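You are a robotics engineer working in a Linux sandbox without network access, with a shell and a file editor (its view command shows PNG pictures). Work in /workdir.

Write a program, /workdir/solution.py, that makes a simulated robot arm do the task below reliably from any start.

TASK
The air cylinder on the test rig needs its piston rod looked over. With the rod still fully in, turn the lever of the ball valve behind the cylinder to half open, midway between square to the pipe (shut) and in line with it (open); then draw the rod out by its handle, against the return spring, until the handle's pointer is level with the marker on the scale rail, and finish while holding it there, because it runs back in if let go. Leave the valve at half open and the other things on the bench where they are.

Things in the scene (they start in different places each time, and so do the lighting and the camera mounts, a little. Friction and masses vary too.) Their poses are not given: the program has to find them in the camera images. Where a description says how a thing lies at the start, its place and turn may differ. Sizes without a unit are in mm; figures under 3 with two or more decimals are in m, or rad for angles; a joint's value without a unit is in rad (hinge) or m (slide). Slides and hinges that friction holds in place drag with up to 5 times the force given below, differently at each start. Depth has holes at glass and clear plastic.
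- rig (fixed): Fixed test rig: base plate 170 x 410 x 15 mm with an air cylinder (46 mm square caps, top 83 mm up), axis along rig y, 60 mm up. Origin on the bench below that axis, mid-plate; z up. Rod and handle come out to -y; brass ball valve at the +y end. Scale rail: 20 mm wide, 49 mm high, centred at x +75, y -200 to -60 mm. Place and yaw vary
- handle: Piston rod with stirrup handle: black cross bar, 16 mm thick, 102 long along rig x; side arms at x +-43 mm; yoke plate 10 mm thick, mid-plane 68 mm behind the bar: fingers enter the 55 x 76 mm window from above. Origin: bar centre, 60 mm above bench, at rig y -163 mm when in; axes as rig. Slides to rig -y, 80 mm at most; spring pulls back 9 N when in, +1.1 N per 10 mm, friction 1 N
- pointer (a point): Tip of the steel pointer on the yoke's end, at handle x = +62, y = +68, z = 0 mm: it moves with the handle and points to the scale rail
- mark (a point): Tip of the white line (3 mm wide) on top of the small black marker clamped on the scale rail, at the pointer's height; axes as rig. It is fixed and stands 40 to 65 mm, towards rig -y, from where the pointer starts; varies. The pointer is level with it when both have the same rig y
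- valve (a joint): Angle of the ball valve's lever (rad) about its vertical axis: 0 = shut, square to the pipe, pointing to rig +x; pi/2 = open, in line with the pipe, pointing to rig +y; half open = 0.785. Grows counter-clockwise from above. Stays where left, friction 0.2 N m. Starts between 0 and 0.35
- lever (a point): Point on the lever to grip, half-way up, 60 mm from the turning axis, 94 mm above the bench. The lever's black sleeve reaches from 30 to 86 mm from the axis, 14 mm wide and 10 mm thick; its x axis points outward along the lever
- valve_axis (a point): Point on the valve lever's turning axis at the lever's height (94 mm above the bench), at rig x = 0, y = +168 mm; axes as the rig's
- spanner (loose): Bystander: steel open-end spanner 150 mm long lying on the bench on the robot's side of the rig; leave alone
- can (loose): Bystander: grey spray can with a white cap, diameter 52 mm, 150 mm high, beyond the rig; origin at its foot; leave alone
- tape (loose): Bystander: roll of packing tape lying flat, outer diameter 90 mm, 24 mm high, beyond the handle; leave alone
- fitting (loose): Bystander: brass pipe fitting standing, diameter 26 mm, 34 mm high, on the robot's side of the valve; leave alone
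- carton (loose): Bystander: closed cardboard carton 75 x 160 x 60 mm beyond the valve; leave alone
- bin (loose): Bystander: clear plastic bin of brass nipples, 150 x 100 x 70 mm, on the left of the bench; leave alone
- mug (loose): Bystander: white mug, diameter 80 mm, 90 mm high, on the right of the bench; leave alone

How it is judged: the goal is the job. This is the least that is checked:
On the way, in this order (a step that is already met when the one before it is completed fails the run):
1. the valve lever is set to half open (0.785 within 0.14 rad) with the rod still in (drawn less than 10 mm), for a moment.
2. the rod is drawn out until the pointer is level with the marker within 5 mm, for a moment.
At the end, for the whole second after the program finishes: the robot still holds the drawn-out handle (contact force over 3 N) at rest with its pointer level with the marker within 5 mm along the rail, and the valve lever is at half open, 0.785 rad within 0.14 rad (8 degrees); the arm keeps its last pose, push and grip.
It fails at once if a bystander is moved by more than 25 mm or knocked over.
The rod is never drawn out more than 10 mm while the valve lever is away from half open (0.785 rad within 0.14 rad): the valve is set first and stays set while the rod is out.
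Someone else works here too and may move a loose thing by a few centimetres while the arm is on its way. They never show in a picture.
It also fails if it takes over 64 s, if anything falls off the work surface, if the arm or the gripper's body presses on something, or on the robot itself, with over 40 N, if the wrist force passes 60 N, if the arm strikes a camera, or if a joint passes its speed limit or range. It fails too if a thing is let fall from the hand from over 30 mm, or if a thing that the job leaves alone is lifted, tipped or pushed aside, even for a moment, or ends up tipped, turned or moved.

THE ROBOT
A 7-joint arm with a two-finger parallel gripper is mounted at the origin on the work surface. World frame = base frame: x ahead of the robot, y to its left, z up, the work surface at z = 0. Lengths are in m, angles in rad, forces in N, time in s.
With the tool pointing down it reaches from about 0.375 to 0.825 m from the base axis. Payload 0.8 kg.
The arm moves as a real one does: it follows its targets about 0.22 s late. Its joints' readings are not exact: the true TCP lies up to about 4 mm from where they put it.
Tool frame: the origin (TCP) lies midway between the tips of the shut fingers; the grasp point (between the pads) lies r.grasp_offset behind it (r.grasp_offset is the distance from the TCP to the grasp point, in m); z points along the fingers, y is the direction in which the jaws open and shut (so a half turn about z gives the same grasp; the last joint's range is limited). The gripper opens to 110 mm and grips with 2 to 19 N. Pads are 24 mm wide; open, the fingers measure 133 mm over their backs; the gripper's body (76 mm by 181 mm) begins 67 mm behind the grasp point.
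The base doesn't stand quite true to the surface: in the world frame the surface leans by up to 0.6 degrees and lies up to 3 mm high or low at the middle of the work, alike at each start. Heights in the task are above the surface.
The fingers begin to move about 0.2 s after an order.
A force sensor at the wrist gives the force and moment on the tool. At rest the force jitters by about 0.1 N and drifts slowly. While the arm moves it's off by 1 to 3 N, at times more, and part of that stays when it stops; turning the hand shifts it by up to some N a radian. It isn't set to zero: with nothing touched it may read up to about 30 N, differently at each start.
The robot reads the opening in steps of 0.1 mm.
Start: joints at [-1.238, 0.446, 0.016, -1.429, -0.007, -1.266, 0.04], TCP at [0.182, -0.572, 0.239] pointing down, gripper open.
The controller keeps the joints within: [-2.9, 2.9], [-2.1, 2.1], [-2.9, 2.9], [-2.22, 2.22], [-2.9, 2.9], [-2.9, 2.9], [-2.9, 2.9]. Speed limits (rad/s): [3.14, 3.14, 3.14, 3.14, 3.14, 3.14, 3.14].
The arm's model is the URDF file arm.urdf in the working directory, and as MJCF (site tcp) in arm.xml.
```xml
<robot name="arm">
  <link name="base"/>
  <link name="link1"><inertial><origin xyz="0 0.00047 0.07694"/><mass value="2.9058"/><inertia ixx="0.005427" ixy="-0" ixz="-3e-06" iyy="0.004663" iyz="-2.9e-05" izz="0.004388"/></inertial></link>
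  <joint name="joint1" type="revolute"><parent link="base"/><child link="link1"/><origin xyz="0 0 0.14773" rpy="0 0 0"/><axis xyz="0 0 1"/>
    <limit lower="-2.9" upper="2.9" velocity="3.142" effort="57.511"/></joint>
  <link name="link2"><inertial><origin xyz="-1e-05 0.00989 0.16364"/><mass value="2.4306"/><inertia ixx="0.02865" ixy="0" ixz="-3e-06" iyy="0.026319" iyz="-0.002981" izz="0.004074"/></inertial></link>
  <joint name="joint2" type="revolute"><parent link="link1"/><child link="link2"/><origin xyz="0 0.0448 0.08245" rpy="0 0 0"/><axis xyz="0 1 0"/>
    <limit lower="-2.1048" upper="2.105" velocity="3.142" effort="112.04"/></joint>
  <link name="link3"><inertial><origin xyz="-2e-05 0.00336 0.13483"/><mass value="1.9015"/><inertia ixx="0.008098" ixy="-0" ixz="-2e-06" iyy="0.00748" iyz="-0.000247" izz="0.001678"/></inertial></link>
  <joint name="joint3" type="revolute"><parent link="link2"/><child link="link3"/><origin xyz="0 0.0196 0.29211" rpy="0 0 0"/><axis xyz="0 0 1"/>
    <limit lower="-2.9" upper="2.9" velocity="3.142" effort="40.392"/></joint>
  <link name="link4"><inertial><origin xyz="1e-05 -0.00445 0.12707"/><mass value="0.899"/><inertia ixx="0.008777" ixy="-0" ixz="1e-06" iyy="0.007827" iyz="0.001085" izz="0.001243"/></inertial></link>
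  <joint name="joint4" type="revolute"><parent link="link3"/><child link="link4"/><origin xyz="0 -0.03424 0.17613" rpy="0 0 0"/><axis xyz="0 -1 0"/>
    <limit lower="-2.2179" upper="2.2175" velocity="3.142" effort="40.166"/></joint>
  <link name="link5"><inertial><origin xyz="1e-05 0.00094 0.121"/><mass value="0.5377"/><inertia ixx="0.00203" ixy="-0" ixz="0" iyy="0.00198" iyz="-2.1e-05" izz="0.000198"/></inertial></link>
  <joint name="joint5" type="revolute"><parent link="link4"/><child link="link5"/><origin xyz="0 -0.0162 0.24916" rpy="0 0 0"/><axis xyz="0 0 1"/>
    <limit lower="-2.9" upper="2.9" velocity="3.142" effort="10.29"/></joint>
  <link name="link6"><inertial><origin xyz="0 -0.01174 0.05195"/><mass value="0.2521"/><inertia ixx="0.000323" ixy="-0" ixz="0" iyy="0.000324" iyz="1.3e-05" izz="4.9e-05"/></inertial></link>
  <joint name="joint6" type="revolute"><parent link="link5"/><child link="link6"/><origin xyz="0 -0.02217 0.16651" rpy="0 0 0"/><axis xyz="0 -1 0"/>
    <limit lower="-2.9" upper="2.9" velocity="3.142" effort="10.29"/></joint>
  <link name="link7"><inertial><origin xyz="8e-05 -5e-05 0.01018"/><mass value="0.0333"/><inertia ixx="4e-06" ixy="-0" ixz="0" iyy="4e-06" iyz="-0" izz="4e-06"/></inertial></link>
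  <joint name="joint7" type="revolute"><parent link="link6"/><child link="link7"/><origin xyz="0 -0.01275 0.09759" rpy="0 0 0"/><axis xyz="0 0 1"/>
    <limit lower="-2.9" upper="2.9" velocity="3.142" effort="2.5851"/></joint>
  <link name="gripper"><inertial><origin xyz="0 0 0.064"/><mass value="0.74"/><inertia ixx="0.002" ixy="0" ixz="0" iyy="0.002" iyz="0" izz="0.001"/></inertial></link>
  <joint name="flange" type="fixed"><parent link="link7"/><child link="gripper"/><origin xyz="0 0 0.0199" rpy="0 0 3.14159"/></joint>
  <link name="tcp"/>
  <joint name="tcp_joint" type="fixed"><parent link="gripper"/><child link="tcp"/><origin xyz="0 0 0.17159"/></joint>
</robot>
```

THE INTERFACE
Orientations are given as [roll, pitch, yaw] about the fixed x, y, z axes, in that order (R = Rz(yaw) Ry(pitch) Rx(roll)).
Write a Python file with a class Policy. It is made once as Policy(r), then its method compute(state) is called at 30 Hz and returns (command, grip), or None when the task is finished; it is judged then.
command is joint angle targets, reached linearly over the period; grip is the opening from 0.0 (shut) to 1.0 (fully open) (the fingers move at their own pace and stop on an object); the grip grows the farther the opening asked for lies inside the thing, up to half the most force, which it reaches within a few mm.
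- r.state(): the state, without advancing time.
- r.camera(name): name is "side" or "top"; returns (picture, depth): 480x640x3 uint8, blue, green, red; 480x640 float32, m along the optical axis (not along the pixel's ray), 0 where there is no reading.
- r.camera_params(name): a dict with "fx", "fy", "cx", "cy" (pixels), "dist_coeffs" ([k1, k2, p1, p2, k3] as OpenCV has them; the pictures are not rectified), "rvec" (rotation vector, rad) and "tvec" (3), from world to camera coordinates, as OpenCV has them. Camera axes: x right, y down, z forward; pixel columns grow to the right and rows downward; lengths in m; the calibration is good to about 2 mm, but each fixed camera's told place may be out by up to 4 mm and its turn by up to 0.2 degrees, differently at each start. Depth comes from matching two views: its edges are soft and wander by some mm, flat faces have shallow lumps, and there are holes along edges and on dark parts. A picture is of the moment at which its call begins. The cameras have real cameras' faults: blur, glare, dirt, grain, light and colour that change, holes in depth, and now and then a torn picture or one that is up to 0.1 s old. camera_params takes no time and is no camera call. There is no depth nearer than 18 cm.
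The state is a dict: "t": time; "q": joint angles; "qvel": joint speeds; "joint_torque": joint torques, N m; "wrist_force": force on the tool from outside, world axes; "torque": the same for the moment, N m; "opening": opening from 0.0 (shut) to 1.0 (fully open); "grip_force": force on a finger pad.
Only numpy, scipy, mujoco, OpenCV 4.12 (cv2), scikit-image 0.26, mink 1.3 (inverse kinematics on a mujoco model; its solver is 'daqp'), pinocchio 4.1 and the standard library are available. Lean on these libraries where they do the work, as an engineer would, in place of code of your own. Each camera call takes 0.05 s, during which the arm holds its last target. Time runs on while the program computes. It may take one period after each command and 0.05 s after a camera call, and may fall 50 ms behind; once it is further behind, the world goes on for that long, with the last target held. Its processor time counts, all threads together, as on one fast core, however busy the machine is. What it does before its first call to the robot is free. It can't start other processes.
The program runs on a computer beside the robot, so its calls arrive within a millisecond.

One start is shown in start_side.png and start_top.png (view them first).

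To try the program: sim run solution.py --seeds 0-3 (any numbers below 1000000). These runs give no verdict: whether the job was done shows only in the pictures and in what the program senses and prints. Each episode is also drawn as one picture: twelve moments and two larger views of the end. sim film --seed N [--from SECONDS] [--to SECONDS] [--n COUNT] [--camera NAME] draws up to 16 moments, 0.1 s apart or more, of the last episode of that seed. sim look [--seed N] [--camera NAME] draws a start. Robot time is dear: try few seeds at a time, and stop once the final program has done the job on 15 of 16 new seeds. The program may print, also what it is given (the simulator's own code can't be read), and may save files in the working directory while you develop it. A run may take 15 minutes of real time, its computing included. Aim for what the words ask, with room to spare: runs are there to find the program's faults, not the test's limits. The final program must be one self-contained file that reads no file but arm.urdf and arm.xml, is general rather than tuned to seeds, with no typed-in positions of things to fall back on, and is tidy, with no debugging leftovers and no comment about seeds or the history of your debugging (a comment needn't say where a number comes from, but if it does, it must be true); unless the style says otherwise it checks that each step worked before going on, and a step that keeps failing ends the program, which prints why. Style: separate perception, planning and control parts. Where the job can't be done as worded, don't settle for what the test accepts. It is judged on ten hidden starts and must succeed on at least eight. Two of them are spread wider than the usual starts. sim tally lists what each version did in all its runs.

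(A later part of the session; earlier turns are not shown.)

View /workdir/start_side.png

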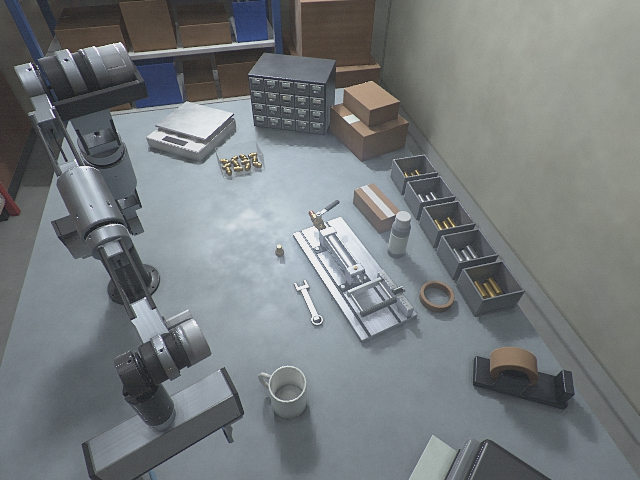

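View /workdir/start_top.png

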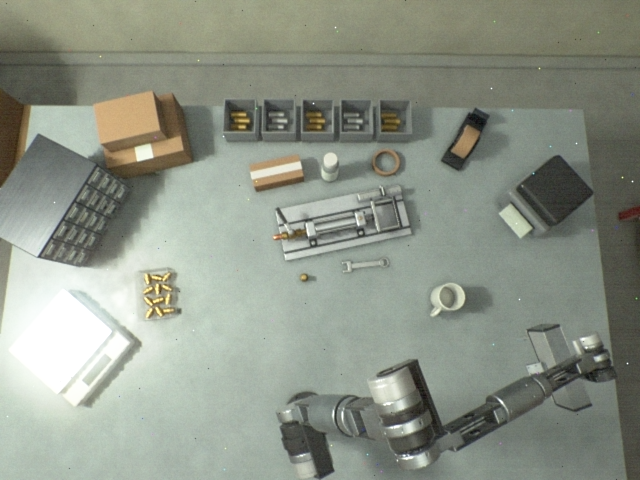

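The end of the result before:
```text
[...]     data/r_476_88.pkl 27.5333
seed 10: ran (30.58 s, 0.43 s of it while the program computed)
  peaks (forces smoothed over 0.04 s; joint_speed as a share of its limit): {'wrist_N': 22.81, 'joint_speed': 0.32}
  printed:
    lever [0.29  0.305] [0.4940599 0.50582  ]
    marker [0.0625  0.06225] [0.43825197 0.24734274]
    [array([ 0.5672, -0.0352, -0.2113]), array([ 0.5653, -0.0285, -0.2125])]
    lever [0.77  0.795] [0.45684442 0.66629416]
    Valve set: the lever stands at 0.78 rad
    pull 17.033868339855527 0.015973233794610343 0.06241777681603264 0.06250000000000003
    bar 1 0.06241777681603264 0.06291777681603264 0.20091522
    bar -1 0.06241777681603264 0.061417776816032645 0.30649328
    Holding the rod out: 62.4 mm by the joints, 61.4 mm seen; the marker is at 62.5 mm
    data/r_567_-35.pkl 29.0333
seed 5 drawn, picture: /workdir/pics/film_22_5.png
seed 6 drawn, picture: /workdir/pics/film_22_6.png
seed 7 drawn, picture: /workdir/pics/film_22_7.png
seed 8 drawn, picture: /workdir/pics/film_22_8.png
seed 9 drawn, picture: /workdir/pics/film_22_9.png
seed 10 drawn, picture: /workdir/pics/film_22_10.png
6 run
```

```bash
cd /workdir; python3 chk.py data/r_*; sed -i '/# DEV/d' solution.py; cat > t4.py <<'E'
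from solution import *
import itertools
st={'q':np.array([-1.238,.446,.016,-1.429,-.007,-1.266,.04]),'wrist_force':np.zeros(3)}
bad=0;vm=0
for x,y,yaw in itertools.product((.42,.52,.64),(-.2,0,.2),(-.55,0,.55)):
    a=Arm(st);pl=Planner(RigPose(x,y,yaw,np.zeros(2)),.0115);Q=[]
    try:
        for g in(a.swing_to(pl.above(pl.on_lever(0))),a.descend_to(pl.on_lever(0)),a.follow(pl.lever_arc(0,.95)),a.move(pl.above(pl.on_lever(.95)),.15),a.swing_to(pl.lookout()),a.swing_to(pl.above(pl.on_bar(0))),a.descend_to(pl.on_bar(0)),a.move(pl.on_bar(.085),.025)):Q+=[q for q,_ in g]
        vm=max(vm,abs(np.diff(Q,axis=0)).max()*30)
    except StepFailed as e:print(x,y,yaw,e)
print('max joint speed',vm)
E
python3 t4.py; cat solution.py; awk 'length>100' solution.py
```

View /workdir/o.png

```text
0.42 -0.2 0.55 the tool can't reach [ 0.383 -0.014  0.082  0.7  ]
0.42 0 -0.55 the tool can't reach [ 0.335 -0.139  0.127 -0.55 ]
0.42 0.2 -0.55 the tool can't reach [ 0.335  0.061  0.166 -0.55 ]
0.52 0.2 -0.55 the tool can't reach [ 0.394 -0.006  0.048 -0.55 ]
0.64 0.2 -0.55 the tool can't reach [0.789 0.369 0.099 0.4  ]
max joint speed 1.4167261030061185
"""Set the ball valve to half open, then draw the piston rod out to the marker and hold it.

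Perception finds the rig, the lever and the marker in the two fixed cameras. Planning turns
places on the rig into tool poses and joint angles. Control follows them and watches the wrist
force. Policy runs the steps in order and checks each. Units are m, rad, N and s.
"""
from dataclasses import dataclass

import cv2
import mink
import mujoco
import numpy as np
from scipy import ndimage, optimize

PERIOD = 1 / 30

# The rig's shape, in its own frame.
PLATE_X, PLATE_END, PLATE_TOP = (-0.070, 0.100), 0.205, 0.015
SLOT_X, SLOT_WIDTH = 0.045, 0.006
CAPS_Y, CAP_HALF_WIDTH, CAP_TOP = ((-0.060, -0.034), (0.093, 0.119)), 0.023, 0.083
ROD_Z = 0.060
BAR_Y, BAR_RADIUS, BAR_HALF_LENGTH = -0.163, 0.008, 0.051
POINTER_Y = BAR_Y + 0.068
RAIL_X, RAIL_Y, RAIL_TOP = (0.065, 0.085), (-0.200, -0.060), 0.049
MARKER_HALF_WIDTH = 0.006
VALVE_AXIS = np.array([0.0, 0.168, 0.094])
SLEEVE, SLEEVE_WIDTH = (0.030, 0.086), 0.014
HALF_OPEN = np.pi / 4
JAW_SPAN = 0.110


class StepFailed(Exception):
    """A step did not work; the message says why."""


def rot_z(angle):
    c, s = np.cos(angle), np.sin(angle)
    return np.array([[c, -s, 0.0], [s, c, 0.0], [0.0, 0.0, 1.0]])


@dataclass
class RigPose:
    x: float
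    y: float
    yaw: float
    slope: np.ndarray  # of the bench: dz/dx and dz/dy

    def to_world(self, points):
        lean = cv2.Rodrigues(np.array([self.slope[1], -self.slope[0], 0.0]))[0]
        return np.asarray(points) @ (lean @ rot_z(self.yaw)).T + [self.x, self.y, 0.0]

    def shifted(self, dx, dy, dyaw):
        x, y, _ = self.to_world([dx, dy, 0.0])
        return RigPose(x, y, self.yaw + dyaw, self.slope)


def lever_point(angle, radius):
    """Point on the lever's centre line, in the rig's frame; the arguments broadcast."""
    x, y = radius * np.cos(angle), radius * np.sin(angle)
    return VALVE_AXIS + np.stack([x, y, np.zeros_like(x)], axis=-1)


# ------------------------------------------------------------------------------ perception

def grid(xs, ys, z):
    """Points of a level grid, indexed [x, y]."""
    x, y = np.meshgrid(xs, ys, indexing="ij")
    return np.dstack([x, y, np.full_like(x, z)])


class View:
    """One camera. It keeps its own estimate of the rig's pose, so that the camera's mounting
    error drops out of all that it measures on the rig."""

    def __init__(self, robot, name):
        self.robot, self.name = robot, name
        p = robot.camera_params(name)
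        self.matrix = np.array([[p["fx"], 0, p["cx"]], [0, p["fy"], p["cy"]], [0, 0, 1.0]])
        self.dist, self.rvec, self.tvec = (np.asarray(p[k], float)
                                           for k in ("dist_coeffs", "rvec", "tvec"))
        self.rotation = cv2.Rodrigues(self.rvec)[0]
        self.gray = self.depth = self.rig = None

    def slant(self, point, rig):
        """How far a round bar along rig x seems widened when its outline is laid level."""
        sight = (-self.tvec @ self.rotation - rig.to_world(point)) @ rot_z(rig.yaw)
        return np.hypot(sight[1], sight[2]) / sight[2]

    def capture(self, count=5):
        """Take the median of a few frames, which drops grain and torn pictures."""
        frames = [self.robot.camera(self.name) for _ in range(count)]
        grays = [cv2.cvtColor(picture, cv2.COLOR_BGR2GRAY).astype(np.float32)
                 for picture, _ in frames]
        self.gray = np.median([g * (128 / max(g.mean(), 1.0)) for g in grays],
                              axis=0).astype(np.float32)
        self.depth = np.median([depth for _, depth in frames], axis=0)

    def cloud(self):
        """World points of the depth picture."""
        rows, cols = np.nonzero(self.depth)
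        pixels = np.c_[cols, rows].astype(np.float32)[:, None]
        rays = cv2.undistortPoints(pixels, self.matrix, self.dist)[:, 0]
        local = np.c_[rays, np.ones(len(rays))] * self.depth[rows, cols, None]
        return (local - self.tvec) @ self.rotation

    def brightness(self, points, rig=None):
        """Grey values at points given in the rig's frame."""
        world = (rig or self.rig).to_world(np.reshape(points, (-1, 3)))
        pixels = cv2.projectPoints(world, self.rvec, self.tvec, self.matrix, self.dist)[0][:, 0]
        values = ndimage.map_coordinates(self.gray, pixels.T[::-1], order=1, mode="nearest")
        return values.reshape(np.shape(points)[:-1])


CELL = 0.005
SEARCH_LOW, SEARCH_HIGH = np.array([0.20, -0.50]), np.array([0.95, 0.50])
RIG_BOXES = [  # x range, y range, top
    (PLATE_X, (-PLATE_END, PLATE_END), PLATE_TOP),
    ((-CAP_HALF_WIDTH, CAP_HALF_WIDTH), (CAPS_Y[0][0], CAPS_Y[1][1]), CAP_TOP),
    ((-0.010, 0.010), (CAPS_Y[1][1], 0.210), 0.070),
    (RAIL_X, RAIL_Y, RAIL_TOP),
    ((-BAR_HALF_LENGTH, BAR_HALF_LENGTH), (BAR_Y - BAR_RADIUS, BAR_Y + BAR_RADIUS), ROD_Z),
    ((-BAR_HALF_LENGTH, BAR_HALF_LENGTH), (POINTER_Y - 0.005, POINTER_Y + 0.005), ROD_Z),
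    ((-0.047, -0.039), (BAR_Y, POINTER_Y), ROD_Z),
    ((0.039, 0.047), (BAR_Y, POINTER_Y), ROD_Z),
]


def survey_bench(cloud):
    """The bench's slope, and a map of heights above it with holes filled from their rims."""
    inside = np.all((cloud[:, :2] > SEARCH_LOW) & (cloud[:, :2] < SEARCH_HIGH), axis=1)
    points = cloud[inside & (cloud[:, 2] > -0.04) & (cloud[:, 2] < 0.13)]
    if len(points) < 5000:
        raise StepFailed("too few depth readings on the bench")
    basis = np.c_[points[:, :2], np.ones(len(points))]
    plane = np.array([0.0, 0.0, np.median(points[:, 2])])
    for tolerance in (0.012, 0.008, 0.006):
        on_bench = np.abs(points[:, 2] - basis @ plane) < tolerance
        plane = np.linalg.lstsq(basis[on_bench], points[on_bench, 2], rcond=None)[0]
    heights = np.full(np.ceil((SEARCH_HIGH - SEARCH_LOW) / CELL).astype(int) + 1, -1.0)
    cells = ((points[:, :2] - SEARCH_LOW) / CELL).astype(int)
    np.maximum.at(heights, tuple(cells.T), points[:, 2] - basis @ plane)
    nearest = ndimage.distance_transform_edt(heights < -0.5, return_distances=False,
                                             return_indices=True)
    return plane[:2], np.clip(heights[tuple(nearest)], 0.0, 0.09).astype(np.float32)


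def masked_correlation(image, model, mask):
    """Normalised correlation within a mask; faster than OpenCV's own, and safe on flat ground."""
    weights = mask.astype(np.float32)
    model = (model - model[mask].mean()) * weights
    product, total, squares = (cv2.matchTemplate(a, b, cv2.TM_CCORR) for a, b in
                               ((image, model), (image, weights), (image * image, weights)))
    spread = np.maximum(squares - total * total / weights.sum(), 0.0) + 1e-3
    return product / np.sqrt(spread * (model * model).sum())


def match_rig(heights):
    """Rough (x, y, yaw): where the rig's height profile correlates best with the height map."""
    half, pad = 48, 20
    heights = np.pad(cv2.GaussianBlur(heights, (0, 0), 1), pad)
    offsets = np.arange(-half, half + 1) * CELL
    best_score, best_pose = 0.0, None
    for yaw in np.arange(-np.pi / 2, np.pi / 2, 0.04):
        x, y, _ = np.moveaxis(grid(offsets, offsets, 0.0) @ rot_z(yaw), -1, 0)
        model = np.max([top * ((x >= xs[0]) & (x <= xs[1]) & (y >= ys[0]) & (y <= ys[1]))
                        for xs, ys, top in RIG_BOXES], axis=0).astype(np.float32)
        mask = (x > PLATE_X[0] - 0.02) & (x < PLATE_X[1] + 0.02) & (np.abs(y) < PLATE_END + 0.02)
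        scores = masked_correlation(heights, cv2.GaussianBlur(model, (0, 0), 1), mask)
        cell = np.unravel_index(scores.argmax(), scores.shape)
        if scores[cell] > best_score:
            centre = SEARCH_LOW + (np.array(cell) + half - pad + 0.5) * CELL
            best_score, best_pose = scores[cell], (*centre, yaw)
    if best_score < 0.65:
        raise StepFailed(f"no rig in the depth picture (best match {best_score:.2f})")
    return best_pose


def rig_edges(bar_half_width):
    """Pairs of points that straddle the rig's straight edges, indexed [side, edge, point], and
    for each edge the sign of its brightness step along its axis (0 if the light decides it)."""
    edges = []  # axis across the edge, place on that axis, span along the edge, height, sign
    for start in (-0.2, -0.1, 0.0, 0.1):
        edges += [(0, x, (start, start + 0.1), PLATE_TOP, 0) for x in PLATE_X]
        edges += [(0, x + side * SLOT_WIDTH / 2, (start, start + 0.1), PLATE_TOP, side)
                  for x in (-SLOT_X, SLOT_X) for side in (-1, 1)]
    for side in (-1, 1):
        edges += [(1, side * PLATE_END, span, PLATE_TOP, 0)
                  for span in ((-0.065, -0.015), (0.02, 0.095))]
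        edges += [(1, BAR_Y + side * bar_half_width, span, ROD_Z, side)
                  for span in ((-0.036, 0.0), (0.0, 0.036))]
        edges += [(0, side * CAP_HALF_WIDTH, span, CAP_TOP, 0) for span in CAPS_Y]
    edges += [(1, y, (-0.02, 0.02), CAP_TOP, 0) for cap in CAPS_Y for y in cap]
    pairs = np.zeros((2, len(edges), 10, 3))
    for i, (axis, place, span, z, _) in enumerate(edges):
        pairs[:, i, :, axis] = [[place - 0.002], [place + 0.002]]
        pairs[:, i, :, 1 - axis] = np.linspace(*span, 10)
        pairs[:, i, :, 2] = z
    return pairs, np.array([edge[4] for edge in edges])


def refine_rig(view, rough):
    """Fine pose: the one near the rough pose that lays the rig's edges on the picture's."""
    pairs, signs = rig_edges(BAR_RADIUS * view.slant([0, BAR_Y, ROD_Z], rough))
    unit = np.array([0.001, 0.001, 0.005])

    def cost(shift):
        low, high = view.brightness(pairs, rough.shifted(*shift * unit)).mean(axis=-1)
        step = np.where(signs == 0, np.abs(high - low), np.maximum(signs * (high - low), 0.0))
        return -np.sqrt(step + 2.0).sum()

    steps = np.arange(-7.5, 8.0, 2.5)
    starts = np.stack(np.meshgrid(steps, steps, steps), axis=-1).reshape(-1, 3)
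    fits = [optimize.minimize(cost, start, method="Nelder-Mead", options={
                "initial_simplex": start + np.vstack([np.zeros(3), np.eye(3)]),
                "xatol": 0.1, "fatol": 0.05})
            for start in sorted(starts, key=cost)[:3]]
    return rough.shifted(*min(fits, key=lambda fit: fit.fun).x * unit)


def log_brightness(view, points):
    """Differences of this are contrasts, much the same in light and in shadow."""
    return np.log(view.brightness(points) + 20)


def lever_scores(view, angles):
    """How much darker a sleeve at each angle is than what lies on both sides of it."""
    line = lever_point(angles[:, None], np.linspace(SLEEVE[0] + 0.005, SLEEVE[1] - 0.004, 14))
    across = np.stack([-np.sin(angles), np.cos(angles), 0 * angles], axis=-1)[:, None]

    def strip(*offsets):
        return np.mean([log_brightness(view, line + d * across) for d in offsets], axis=0)

    sleeve = strip(-0.006, -0.003, 0.0, 0.003, 0.006)
    left, right = strip(0.010, 0.013) - sleeve, strip(-0.010, -0.013) - sleeve
    return (np.minimum(left, right) + (left + right) / 2).mean(axis=1) / 2


def marker_line_scores(view, travels):
    """From above the marker is a white line between two dark rims."""
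    line = grid(np.linspace(RAIL_X[0] + 0.002, RAIL_X[1], 10), POINTER_Y - travels, ROD_Z)
    white, *rims = (log_brightness(view, line + [0, dy, 0]).mean(axis=0)
                    for dy in (0.0, -0.0045, 0.0045))
    return white - np.mean(rims, axis=0)


def marker_face_scores(view, travels):
    """From the side the marker is a dark face that stands on the rail."""
    foot = grid(np.linspace(RAIL_X[0] + 0.003, RAIL_X[1] - 0.003, 10),
                POINTER_Y - travels - MARKER_HALF_WIDTH, RAIL_TOP)
    return (log_brightness(view, foot - [0, 0.003, 0])
            - log_brightness(view, foot + [0, 0, 0.004])).mean(axis=0)


def bar_scores(view, draws, end):
    """How much darker one end (+1 or -1) of the cross bar is than what lies on both sides."""
    line = grid(end * np.linspace(0.028, BAR_HALF_LENGTH - 0.002, 10), BAR_Y - draws, ROD_Z)
    half_width = BAR_RADIUS * view.slant([0, BAR_Y, ROD_Z], view.rig)

    def strip(dy):
        return log_brightness(view, line + [0, dy, 0]).mean(axis=0)

    behind, ahead = (strip(side * (half_width + 0.003)) - strip(side * (half_width - 0.003))
                     for side in (1, -1))
    return (np.minimum(behind, ahead) + (behind + ahead) / 2) / 2


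def joint_peak(values, scores, window):
    """Each row's best value and its score, near the place where the rows together peak."""
    scores = np.asarray(scores)
    near = np.abs(values - values[scores.sum(axis=0).argmax()]) < window
    return values[near][scores[:, near].argmax(axis=1)], scores[:, near].max(axis=1)


class Perception:
    """Measurements on the pictures of the last look."""
    MIN_CONTRAST = 0.15

    def __init__(self, robot):
        self.top, self.side = View(robot, "top"), View(robot, "side")
        self.views = (self.top, self.side)

    def look(self):
        for view in self.views:
            view.capture()

    def locate_rig(self):
        """The rig's pose in the world, as the mean of what the two cameras find."""
        slopes, heights = zip(*(survey_bench(view.cloud()) for view in self.views))
        rough = match_rig(np.mean(heights, axis=0))
        for view, slope in zip(self.views, slopes):
            view.rig = refine_rig(view, RigPose(*rough, slope))
        a, b = self.top.rig, self.side.rig
        if np.hypot(a.x - b.x, a.y - b.y) > 0.022 or abs(a.yaw - b.yaw) > 0.04:
            raise StepFailed("the cameras disagree about where the rig is")
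        return RigPose((a.x + b.x) / 2, (a.y + b.y) / 2, (a.yaw + b.yaw) / 2,
                       (a.slope + b.slope) / 2)

    def lever_angle(self):
        angles = np.arange(-0.3, 1.8, 0.005)
        peaks, contrast = joint_peak(angles, [lever_scores(v, angles) for v in self.views], 0.1)
        clear = contrast > self.MIN_CONTRAST
        if not clear.any():
            raise StepFailed("the valve lever can't be made out")
        return peaks[clear].mean()

    def marker_travel(self):
        """How far the rod must come out. The white line is the finer cue, so the marker's face
        only helps to pick it out, and stands in for it under glare."""
        travels = np.arange(0.030, 0.076, 0.00025)
        peaks, contrast = joint_peak(travels, [marker_line_scores(self.top, travels),
                                               marker_face_scores(self.side, travels) / 2], 0.005)
        clear = contrast > self.MIN_CONTRAST
        if not clear.any():
            raise StepFailed("the marker can't be made out")
        return peaks[clear][0]

    def rod_draw(self, expected):
        """How far the rod is out, from the ends of the bar that show beside the gripper in the
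        side camera; None if neither shows near the expected place."""
        draws = expected + np.arange(-0.007, 0.0071, 0.00025)
        found = []
        for end in (1, -1):
            scores = bar_scores(self.side, draws, end)
            best = scores.argmax()
            if scores[best] > 2 * self.MIN_CONTRAST and 0 < best < len(draws) - 1:
                found.append((scores[best], draws[best]))
        return max(found)[1] if found else None


# -------------------------------------------------------------------------------- planning

class Kinematics:
    """A tool pose is [x, y, z, heading]: the TCP, pointing down, with the jaws opening square to
    the heading."""

    def __init__(self, rest):
        self.model = mujoco.MjModel.from_xml_path("arm.xml")
        self.config = mink.Configuration(self.model)
        self.tool = mink.FrameTask("tcp", "site", position_cost=1.0, orientation_cost=0.5)
        self.posture = mink.PostureTask(self.model, cost=[0, 0, 0.02, 0, 0, 0, 0])
        self.posture.set_target(rest)
        self.limits = [mink.ConfigurationLimit(self.model, min_distance_from_limits=0.03)]

    def forward(self, q):
        self.config.update(q)
        frame = self.config.get_transform_frame_to_world("tcp", "site")
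        jaws = frame.rotation().as_matrix()[:, 1]
        return np.r_[frame.translation(), np.arctan2(jaws[0], -jaws[1])]

    def inverse(self, pose, q):
        """Joint angles for a tool pose, starting from q."""
        turn = mink.SO3.from_matrix(rot_z(pose[3]) @ np.diag([1.0, -1.0, -1.0]))
        self.tool.set_target(mink.SE3.from_rotation_and_translation(turn, pose[:3]))
        self.config.update(q)
        for _ in range(20):
            step = mink.solve_ik(self.config, [self.tool, self.posture], 1.0, "daqp",
                                 damping=1e-6, limits=self.limits)
            self.config.integrate_inplace(step, 1.0)
            error = self.tool.compute_error(self.config)
            if np.linalg.norm(error[:3]) < 1e-4 and np.linalg.norm(error[3:]) < 2e-3:
                return self.config.q
        raise StepFailed(f"the tool can't reach {np.round(pose, 3)}")


def timed(path, duration):
    """Poses along path(0..1), one per period, starting and ending at rest."""
    s = np.linspace(0, 1, max(int(duration / PERIOD), 2) + 1)[1:]
    return [path(u) for u in s ** 3 * (10 - 15 * s + 6 * s * s)]


def line(start, end, speed):
    length = np.linalg.norm(end[:3] - start[:3])
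    return timed(lambda u: start + u * (end - start), 0.3 + length / speed)


def swing(start, end):
    """A move round the base, so that the tool stays within its ring of reach."""
    a, b = (np.r_[np.hypot(p[0], p[1]), np.arctan2(p[1], p[0]), p[2:]] for p in (start, end))

    def path(u):
        radius, bearing, z, heading = a + u * (b - a)
        return np.array([radius * np.cos(bearing), radius * np.sin(bearing), z, heading])

    return timed(path, 0.5 + np.max(np.abs(b - a) / [0.3, 0.65, 0.3, 0.8]))


class Planner:
    """Tool poses for the places on the rig."""
    CLEAR_Z = 0.20  # the fingertips pass over the tallest thing near the rig
    LEVER_RADIUS = 0.066

    def __init__(self, rig, grasp_offset):
        self.rig, self.grasp_offset = rig, grasp_offset

    def grasp(self, point, angle):
        tcp = self.rig.to_world(point) - [0, 0, self.grasp_offset]
        return np.r_[tcp, self.rig.yaw + angle]

    def on_lever(self, angle):
        return self.grasp(lever_point(angle, self.LEVER_RADIUS), angle)

    def on_bar(self, draw):
        return self.grasp([0.0, BAR_Y - draw, ROD_Z], 0.0)

    def direction(self, angle):
        """Level unit step of the tool pose, at this angle from rig +x."""
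        return np.r_[self.rig.to_world([np.cos(angle), np.sin(angle), 0.0])
                     - self.rig.to_world([0.0, 0.0, 0.0]), 0.0]

    def above(self, pose):
        return np.r_[pose[:2], self.CLEAR_Z, pose[3]]

    def lookout(self):
        """Past the valve, where the arm hides the lever from neither camera."""
        x, y, _ = self.rig.to_world(VALVE_AXIS)
        bearing = np.arctan2(y, x) + 0.35
        return np.array([0.47 * np.cos(bearing), 0.47 * np.sin(bearing), self.CLEAR_Z + 0.02,
                         self.rig.yaw + HALF_OPEN])

    def lever_arc(self, start, end):
        return timed(lambda u: self.on_lever(start + u * (end - start)),
                     0.6 + abs(end - start) / 0.45)


# --------------------------------------------------------------------------------- control

SETTLE_TIME = 0.45
FORCE_LIMIT = 40.0


class Arm:
    """Motions are generators that yield one (joint targets, grip) command per period."""

    def __init__(self, state):
        self.state = state
        self.q = np.array(state["q"])
        self.kinematics = Kinematics(self.q)
        self.pose = self.kinematics.forward(self.q)
        self.grip = 1.0
        self.force_zero = np.array(state["wrist_force"])

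    def measured_pose(self):
        return self.kinematics.forward(self.state["q"])

    def tare(self):
        """Zero the wrist force; for when the tool touches nothing."""
        self.force_zero = np.array(self.state["wrist_force"])

    def force(self):
        return self.state["wrist_force"] - self.force_zero

    def opening(self):
        return self.state["opening"] * JAW_SPAN

    def hold(self, duration):
        for _ in range(round(duration / PERIOD)):
            yield self.q, self.grip

    def follow(self, poses, force_limit=FORCE_LIMIT):
        """Follow the poses; give way and fail if the wrist force passes the limit."""
        for pose in poses:
            if np.linalg.norm(self.force()) > force_limit:
                self.q, self.pose = np.array(self.state["q"]), self.measured_pose()
                yield from self.hold(0.3)
                raise StepFailed("the tool met too much resistance")
            self.q, self.pose = self.kinematics.inverse(pose, self.q), pose
            yield self.q, self.grip

    def move(self, pose, speed, force_limit=FORCE_LIMIT):
        yield from self.follow(line(self.pose, pose, speed), force_limit)

    def swing_to(self, pose):
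        yield from self.follow(swing(self.pose, pose))
        yield from self.hold(SETTLE_TIME)
        self.tare()

    def descend_to(self, pose):
        """Go down onto a grasp, slowly where the fingertips could land on something."""
        yield from self.move(pose + [0, 0, 0.032, 0], 0.14)
        yield from self.move(pose, 0.035, force_limit=10.0)
        yield from self.hold(SETTLE_TIME)

    def push_until(self, shortfall, direction, tolerance):
        """The arm gives under load: lead its target along direction until shortfall() is nil,
        or for a few rounds. The caller checks what came of it."""
        yield from self.hold(SETTLE_TIME)
        for _ in range(4):
            if abs(shortfall()) < tolerance:
                break
            yield from self.move(self.pose + np.clip(shortfall(), -0.02, 0.02) * direction, 0.03)
            yield from self.hold(SETTLE_TIME)

    def relax(self, direction):
        """Take off the load along a direction by moving the target to where the tool is."""
        give = (self.measured_pose() - self.pose) @ direction
        yield from self.move(self.pose + give * direction, 0.05, force_limit=np.inf)

    def set_jaws(self, width):
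        """Order an opening and wait until the fingers have stopped."""
        self.grip = width / JAW_SPAN
        yield from self.hold(0.4)
        for _ in range(20):
            before = self.opening()
            yield from self.hold(0.1)
            if abs(self.opening() - before) < 0.0003:
                break

    def holds(self, width):
        return self.state["grip_force"] > 3.0 and -0.003 < self.opening() - width < 0.010

    def close_on(self, width, name):
        yield from self.set_jaws(0.0)
        if not self.holds(width):
            raise StepFailed(f"the fingers missed the {name}")


# ------------------------------------------------------------------------------------ task

ATTEMPTS = 3
APPROACH_OPENING = 0.046
VALVE_TOLERANCE = 0.05
DRAW_TOLERANCE = 0.0012


class Policy:
    def __init__(self, r):
        self.grasp_offset = r.grasp_offset
        self.perception = Perception(r)
        self.arm = Arm(r.state())
        self.plan = self.travel = self.lever = None
        self.lever_offset = 0.0  # the lever's angle by the arm's reckoning, less the angle seen
        self.steps = self.job()

    def compute(self, state):
        self.arm.state = state
        try:
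            return next(self.steps, None)
        except StepFailed as reason:
            print(f"Stopped: {reason}")
            return None

    def job(self):
        yield from self.attempt("survey the rig", self.survey, lambda: self.arm.hold(0.5))
        self.arm.grip = APPROACH_OPENING / JAW_SPAN
        yield from self.attempt("set the valve", self.set_valve, self.let_go)
        yield from self.attempt("draw the rod", self.draw_rod, self.return_rod)

    def attempt(self, name, step, recover):
        for count in range(1, ATTEMPTS + 1):
            try:
                return (yield from step())
            except StepFailed as reason:
                print(f"Try {count} to {name}: {reason}")
            yield from recover()
        raise StepFailed(f"could not {name} in {ATTEMPTS} tries")

    def survey(self):
        yield from self.arm.hold(PERIOD)
        self.perception.look()
        self.plan = Planner(self.perception.locate_rig(), self.grasp_offset)
        self.lever = self.perception.lever_angle()
        self.travel = self.perception.marker_travel()

    def let_go(self):
        """Open the fingers and rise clear, unless that is done already."""
        if self.arm.pose[2] < self.plan.CLEAR_Z:
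            yield from self.arm.set_jaws(APPROACH_OPENING)
            yield from self.arm.move(self.plan.above(self.arm.pose), 0.15)

    def read_lever(self):
        yield from self.arm.swing_to(self.plan.lookout())
        self.perception.look()
        self.lever = self.perception.lever_angle()

    def set_valve(self):
        arm, plan = self.arm, self.plan
        if self.lever is None:
            yield from self.read_lever()
        start, goal = self.lever + self.lever_offset, HALF_OPEN + self.lever_offset
        self.lever = None
        yield from arm.swing_to(plan.above(plan.on_lever(start)))
        yield from arm.descend_to(plan.on_lever(start))
        yield from arm.close_on(SLEEVE_WIDTH, "lever")
        yield from arm.follow(plan.lever_arc(start, goal))
        tangent = plan.direction(goal + np.pi / 2)
        yield from arm.push_until(lambda: (plan.on_lever(goal) - arm.measured_pose()) @ tangent,
                                  tangent, tolerance=0.0012)
        yield from arm.relax(tangent)
        yield from self.let_go()
        yield from self.read_lever()
        if abs(self.lever - HALF_OPEN) > VALVE_TOLERANCE:
            self.lever_offset = np.clip(goal - self.lever, -0.2, 0.2)
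            raise StepFailed(f"the lever stands at {self.lever:.2f} rad")
        print(f"Valve set: the lever stands at {self.lever:.2f} rad")

    def draw_rod(self):
        arm, plan = self.arm, self.plan
        outward = plan.direction(-np.pi / 2)
        yield from arm.swing_to(plan.above(plan.on_bar(0.0)))
        yield from arm.descend_to(plan.on_bar(0.0))
        yield from arm.close_on(2 * BAR_RADIUS, "handle")
        yield from arm.relax(outward)  # the spring seats the rod, if closing has pulled on it
        yield from arm.hold(SETTLE_TIME)
        seat, seat_opening = arm.measured_pose(), arm.opening()

        def felt_draw():
            return (arm.measured_pose() - seat) @ outward - (arm.opening() - seat_opening) / 2

        yield from arm.move(arm.pose + self.travel * outward, 0.025)
        goal = self.travel
        for _ in range(ATTEMPTS):
            yield from arm.push_until(lambda: goal - felt_draw(), outward, tolerance=0.0006)
            pull = -arm.force() @ outward[:3]
            if not arm.holds(2 * BAR_RADIUS) or pull < 5.0:
                raise StepFailed("the handle is not held against the spring")
            self.perception.side.capture()
            felt = felt_draw()
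            seen = self.perception.rod_draw(felt)
            draw = felt if seen is None else (felt + seen) / 2
            if abs(draw - self.travel) < DRAW_TOLERANCE:
                by_eye = "hidden from the camera" if seen is None else f"{seen * 1e3:.1f} mm seen"
                print(f"Holding the rod out: {felt * 1e3:.1f} mm by the joints, {by_eye}; "
                      f"the marker is at {self.travel * 1e3:.1f} mm")
                return
            goal = felt + self.travel - draw
        raise StepFailed("the pointer does not come level with the marker")

    def return_rod(self):
        """Let the rod run in under control before letting go of it."""
        if self.arm.pose[2] < self.plan.CLEAR_Z:
            yield from self.arm.move(np.r_[self.plan.on_bar(0.0)[:2], self.arm.pose[2:]], 0.04)
        yield from self.let_go()
```

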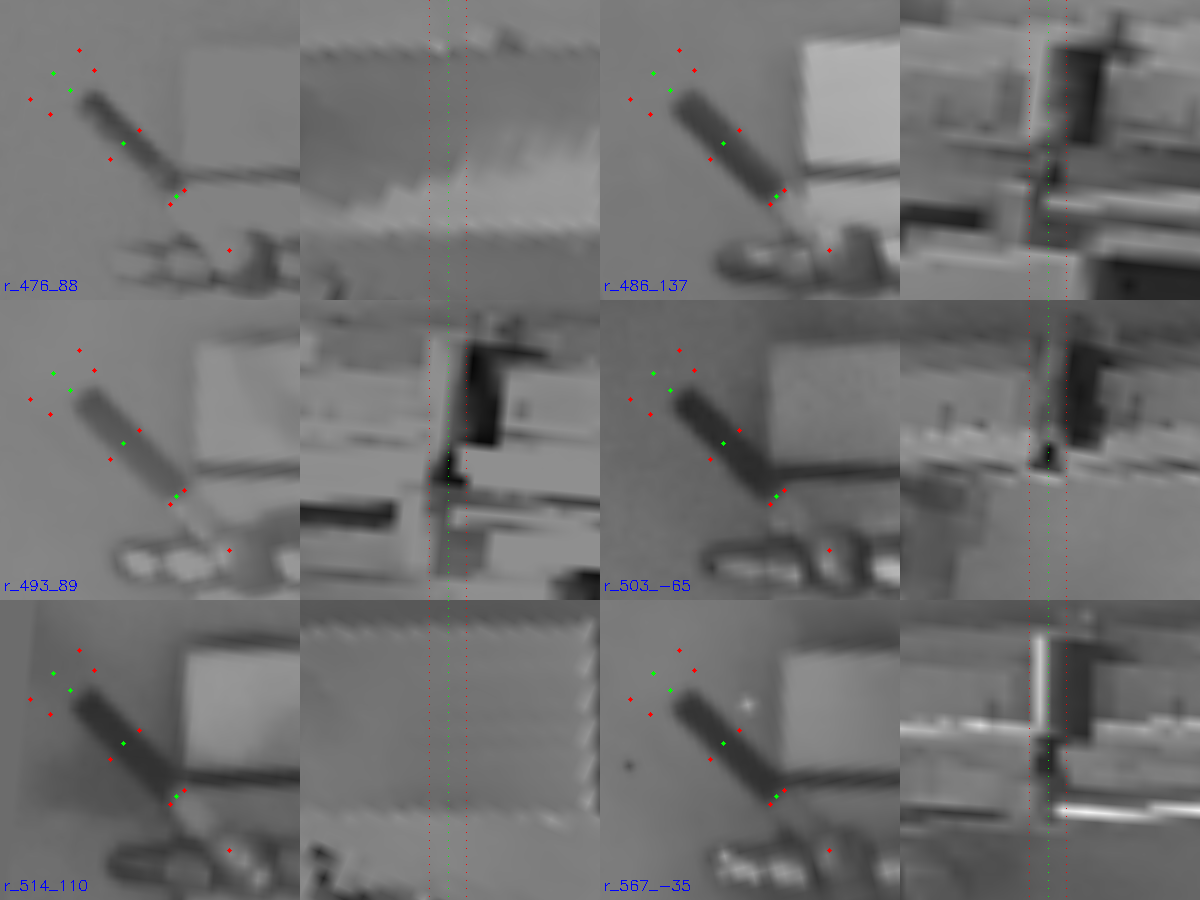

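```bash
cd /workdir; python3 - <<'E'
s=open('solution.py').read()
def rep(a,b):
    global s
    assert s.count(a)==1,a
    s=s.replace(a,b)
s=s.replace("joint_peak","shared_peak")
rep("orientation_cost=0.5","orientation_cost=0.02")
rep("cost=[0, 0, 0.02, 0, 0, 0, 0]","cost=[0, 0, 0.01, 0, 0, 0, 0]")
rep('''    the heading."""

''','''    the heading."""
    MAX_LEAN = 0.2

''')
rep('''starting from q."""''','''starting from q. The place counts for more than the
        orientation, so at the edge of its reach the tool leans a little to get there."""''')
rep('''            error = self.tool.compute_error(self.config)
            if np.linalg.norm(error[:3]) < 1e-4 and np.linalg.norm(error[3:]) < 2e-3:
                return self.config.q
        raise StepFailed(f"the tool can't reach {np.round(pose, 3)}")
''','''            if np.abs(step).max() < 1e-4:
                break
        error = self.tool.compute_error(self.config)
        if np.linalg.norm(error[:3]) > 0.001 or np.linalg.norm(error[3:]) > self.MAX_LEAN:
            raise StepFailed(f"the tool can't reach {np.round(pose, 3)}")
        return self.config.q
''')
rep('''How far a round bar along rig x seems widened when its outline is laid level.''','''The factor by which a round bar along rig x seems wider on a level plane through it.''')
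open('solution.py','w').write(s)
E
sed -i 's/vm=max(vm,abs(np.diff(Q,axis=0)).max()\*30)/v=abs(np.diff(Q,axis=0)).max()*30;vm=max(vm,v);print(x,y,yaw,round(v,2),np.abs(Q).max(0).round(2))/' t4.py; time python3 t4.py
```

```text
0.42 -0.2 -0.55 0.95 [1.24 0.56 0.02 1.98 0.01 1.27 0.43]
0.42 -0.2 0 0.97 [1.24 0.66 0.02 2.   0.01 1.27 0.85]
0.42 -0.2 0.55 0.88 [1.24 0.79 0.12 2.19 0.07 1.27 1.5 ]
0.42 0 -0.55 1.0 [1.24 0.59 0.09 2.19 0.08 1.27 0.79]
0.42 0 0 1.02 [1.24 0.47 0.02 2.05 0.01 1.27 0.48]
0.42 0 0.55 1.03 [1.24 0.62 0.02 2.16 0.01 1.27 0.89]
0.42 0.2 -0.55 the tool can't reach [ 0.322  0.04   0.048 -0.55 ]
0.42 0.2 0 1.04 [1.24 0.64 0.02 2.13 0.01 1.27 0.69]
0.42 0.2 0.55 1.06 [1.24 0.56 0.02 1.89 0.01 1.27 0.57]
0.52 -0.2 -0.55 0.96 [1.24 0.73 0.02 1.82 0.01 1.27 0.45]
0.52 -0.2 0 0.97 [1.24 0.79 0.02 1.82 0.01 1.27 0.87]
0.52 -0.2 0.55 0.87 [1.24 0.96 0.02 2.06 0.01 1.31 1.43]
0.52 0 -0.55 1.0 [1.24 0.76 0.02 2.07 0.01 1.3  0.75]
0.52 0 0 1.01 [1.24 0.62 0.02 1.82 0.01 1.27 0.53]
0.52 0 0.55 1.02 [1.24 0.79 0.02 1.94 0.01 1.27 1.01]
0.52 0.2 -0.55 1.23 [1.24 0.92 0.02 2.19 0.01 1.45 1.02]
0.52 0.2 0 1.03 [1.24 0.79 0.02 1.86 0.01 1.32 0.6 ]
0.52 0.2 0.55 1.05 [1.24 0.73 0.02 1.82 0.01 1.27 0.71]
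0.64 -0.2 -0.55 1.34 [1.24 1.   0.02 1.82 0.01 1.52 0.47]
0.64 -0.2 0 0.96 [1.24 0.99 0.02 1.82 0.01 1.39 0.88]
0.64 -0.2 0.55 1.37 [1.24 1.35 0.02 1.82 0.02 1.58 1.44]
0.64 0 -0.55 1.42 [1.24 1.03 0.02 1.82 0.01 1.57 0.72]
0.64 0 0 1.06 [1.24 0.84 0.02 1.82 0.01 1.37 0.6 ]
0.64 0 0.55 1.01 [1.24 1.04 0.02 1.82 0.01 1.39 1.1 ]
0.64 0.2 -0.55 the tool can't reach [0.789 0.369 0.115 0.4  ]
0.64 0.2 0 1.39 [1.24 1.02 0.02 1.82 0.01 1.54 0.51]
0.64 0.2 0.55 1.04 [1.24 0.96 0.02 1.82 0.01 1.37 0.83]
max joint speed 1.4167280049244813

real	0m11.139s
user	0m11.494s
sys	0m0.216s
```

```bash
cd /workdir; sim run solution.py --seeds 100-107
```

```text
seed 100: ran (43.09 s, 0.41 s of it while the program computed)
  peaks (forces smoothed over 0.04 s; joint_speed as a share of its limit): {'wrist_N': 17.32, 'joint_speed': 0.32}
  printed:
    Try 1 to set the valve: the lever stands at 0.72 rad
    Valve set: the lever stands at 0.77 rad
    Holding the rod out: 49.7 mm by the joints, 49.2 mm seen; the marker is at 49.8 mm
seed 101: ran (27.74 s, 0.89 s of it while the program computed)
  peaks (forces smoothed over 0.04 s; joint_speed as a share of its limit): {'wrist_N': 20.69, 'joint_speed': 0.31}
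  printed:
    Valve set: the lever stands at 0.76 rad
    Holding the rod out: 42.5 mm by the joints, 42.0 mm seen; the marker is at 42.5 mm
seed 102: ran (44.63 s, 0.42 s of it while the program computed)
  peaks (forces smoothed over 0.04 s; joint_speed as a share of its limit): {'wrist_N': 18.91, 'joint_speed': 0.32}
  printed:
    Try 1 to set the valve: the lever stands at 0.74 rad
    Valve set: the lever stands at 0.75 rad
    Holding the rod out: 54.4 mm by the joints, 51.9 mm seen; the marker is at 53.3 mm
seed 103: ran (41.55 s, 0.5 s of it while the program computed)
  peaks (forces smoothed over 0.04 s; joint_speed as a share of its limit): {'wrist_N': 25.14, 'joint_speed': 0.32}
  printed:
    Try 1 to set the valve: the lever stands at 0.88 rad
    Valve set: the lever stands at 0.79 rad
    Holding the rod out: 61.9 mm by the joints, 61.4 mm seen; the marker is at 62.0 mm
seed 104: ran (30.06 s, 0.71 s of it while the program computed)
  peaks (forces smoothed over 0.04 s; joint_speed as a share of its limit): {'wrist_N': 18.31, 'joint_speed': 0.32}
  printed:
    Valve set: the lever stands at 0.81 rad
    Holding the rod out: 46.2 mm by the joints, 45.2 mm seen; the marker is at 46.3 mm
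seed 105: ran (29.35 s, 0.6 s of it while the program computed)
  peaks (forces smoothed over 0.04 s; joint_speed as a share of its limit): {'wrist_N': 21.58, 'joint_speed': 0.32}
  printed:
    Valve set: the lever stands at 0.74 rad
    Holding the rod out: 60.5 mm by the joints, 59.7 mm seen; the marker is at 60.5 mm
seed 106: ran (39.02 s, 0.67 s of it while the program computed)
  peaks (forces smoothed over 0.04 s; joint_speed as a share of its limit): {'wrist_N': 23.05, 'joint_speed': 0.32}
  printed:
    Try 1 to set the valve: the lever stands at 0.71 rad
    Valve set: the lever stands at 0.79 rad
    Holding the rod out: 62.2 mm by the joints, hidden from the camera; the marker is at 62.3 mm
seed 107: ran (28.41 s, 0.46 s of it while the program computed)
  peaks (forces smoothed over 0.04 s; joint_speed as a share of its limit): {'wrist_N': 23.79, 'joint_speed': 0.32}
  printed:
    Valve set: the lever stands at 0.76 rad
    Holding the rod out: 63.0 mm by the joints, 62.5 mm seen; the marker is at 63.0 mm
seed 100 drawn, picture: /workdir/pics/film_30_100.png
seed 101 drawn, picture: /workdir/pics/film_30_101.png
seed 102 drawn, picture: /workdir/pics/film_30_102.png
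seed 103 drawn, picture: /workdir/pics/film_30_103.png
seed 104 drawn, picture: /workdir/pics/film_30_104.png
seed 105 drawn, picture: /workdir/pics/film_30_105.png
seed 106 drawn, picture: /workdir/pics/film_30_106.png
seed 107 drawn, picture: /workdir/pics/film_30_107.png
8 run
```

```bash
cd /workdir; sim run solution.py --seeds 108-115; sim tally; python3 - <<'E'
import cv2,glob,numpy as np
T=[]
for s in range(100,116):
    im=cv2.imread(sorted(glob.glob(f'pics/film_*_{s}.png'))[-1])
    t=cv2.resize(im[790:1030,780:1020],None,fx=1.8,fy=1.8,interpolation=cv2.INTER_CUBIC);cv2.putText(t,str(s),(5,20),0,.7,(0,255,255),2);T.append(t)
cv2.imwrite('o.png',np.vstack([np.hstack(T[i:i+4]) for i in range(0,16,4)]))
E
```

View /workdir/o.png

```text
seed 108: ran (27.03 s, 0.48 s of it while the program computed)
  peaks (forces smoothed over 0.04 s; joint_speed as a share of its limit): {'wrist_N': 23.79, 'joint_speed': 0.32}
  printed:
    Valve set: the lever stands at 0.78 rad
    Holding the rod out: 62.7 mm by the joints, 62.4 mm seen; the marker is at 62.8 mm
seed 109: ran (29.83 s, 0.32 s of it while the program computed)
  peaks (forces smoothed over 0.04 s; joint_speed as a share of its limit): {'wrist_N': 21.98, 'joint_speed': 0.32}
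  printed:
    Valve set: the lever stands at 0.77 rad
    Holding the rod out: 60.9 mm by the joints, 60.2 mm seen; the marker is at 61.0 mm
seed 110: ran (29.07 s, 0.59 s of it while the program computed)
  peaks (forces smoothed over 0.04 s; joint_speed as a share of its limit): {'wrist_N': 18.93, 'joint_speed': 0.32}
  printed:
    Valve set: the lever stands at 0.79 rad
    Holding the rod out: 41.9 mm by the joints, 40.7 mm seen; the marker is at 42.0 mm
seed 111: ran (39.16 s, 0.44 s of it while the program computed)
  peaks (forces smoothed over 0.04 s; joint_speed as a share of its limit): {'wrist_N': 24.12, 'joint_speed': 0.32}
  printed:
    Try 1 to set the valve: the lever stands at 0.72 rad
    Valve set: the lever stands at 0.80 rad
    Holding the rod out: 62.7 mm by the joints, 62.2 mm seen; the marker is at 62.8 mm
seed 112: ran (29.23 s, 0.35 s of it while the program computed)
  peaks (forces smoothed over 0.04 s; joint_speed as a share of its limit): {'wrist_N': 17.64, 'joint_speed': 0.32}
  printed:
    Valve set: the lever stands at 0.76 rad
    Holding the rod out: 52.2 mm by the joints, 52.5 mm seen; the marker is at 52.3 mm
seed 113: ran (28.62 s, 0.71 s of it while the program computed)
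  peaks (forces smoothed over 0.04 s; joint_speed as a share of its limit): {'wrist_N': 21.05, 'joint_speed': 0.32}
  printed:
    Valve set: the lever stands at 0.76 rad
    Holding the rod out: 39.5 mm by the joints, 39.0 mm seen; the marker is at 39.5 mm
seed 114: ran (28.78 s, 0.47 s of it while the program computed)
  peaks (forces smoothed over 0.04 s; joint_speed as a share of its limit): {'wrist_N': 22.54, 'joint_speed': 0.32}
  printed:
    Valve set: the lever stands at 0.77 rad
    Holding the rod out: 49.2 mm by the joints, 50.0 mm seen; the marker is at 49.3 mm
seed 115: ran (32.07 s, 1.72 s of it while the program computed)
  peaks (forces smoothed over 0.04 s; joint_speed as a share of its limit): {'wrist_N': 24.27, 'joint_speed': 0.32}
  printed:
    Try 1 to survey the rig: the marker can't be made out
    Try 2 to survey the rig: the marker can't be made out
    Valve set: the lever stands at 0.75 rad
    Holding the rod out: 61.9 mm by the joints, 61.7 mm seen; the marker is at 62.0 mm
seed 108 drawn, picture: /workdir/pics/film_38_108.png
seed 109 drawn, picture: /workdir/pics/film_38_109.png
seed 110 drawn, picture: /workdir/pics/film_38_110.png
seed 111 drawn, picture: /workdir/pics/film_38_111.png
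seed 112 drawn, picture: /workdir/pics/film_38_112.png
seed 113 drawn, picture: /workdir/pics/film_38_113.png
seed 114 drawn, picture: /workdir/pics/film_38_114.png
seed 115 drawn, picture: /workdir/pics/film_38_115.png
8 run
version 1, grab.py: 4 runs, on seeds 0-3; peak wrist force 0 N, highest fall 0 mm, largest shift of a thing to be left alone 0 mm
version 2, dev.py: 2 runs, on seeds 0-1; peak wrist force 21 N, highest fall 0 mm, largest shift of a thing to be left alone 0 mm
version 3, dev.py: 1 runs, on seeds 0; peak wrist force 16 N, highest fall 0 mm, largest shift of a thing to be left alone 0 mm
version 4, dev.py: 4 runs, on seeds 0-3; peak wrist force 0 N, highest fall 0 mm, largest shift of a thing to be left alone 0 mm
version 5, dev.py: 4 runs, on seeds 0-3; peak wrist force 24 N, highest fall 0 mm, largest shift of a thing to be left alone 0 mm
version 6, stress.py: 1 runs, on seeds 4; peak wrist force 26 N, highest fall 0 mm, largest shift of a thing to be left alone 0 mm
version 7, dev.py: 6 runs, on seeds 5-10; peak wrist force 23 N, highest fall 0 mm, largest shift of a thing to be left alone 0 mm
version 8, solution.py as it stands: 16 runs, on seeds 100-115; peak wrist force 25 N, highest fall 0 mm, largest shift of a thing to be left alone 0 mm
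```

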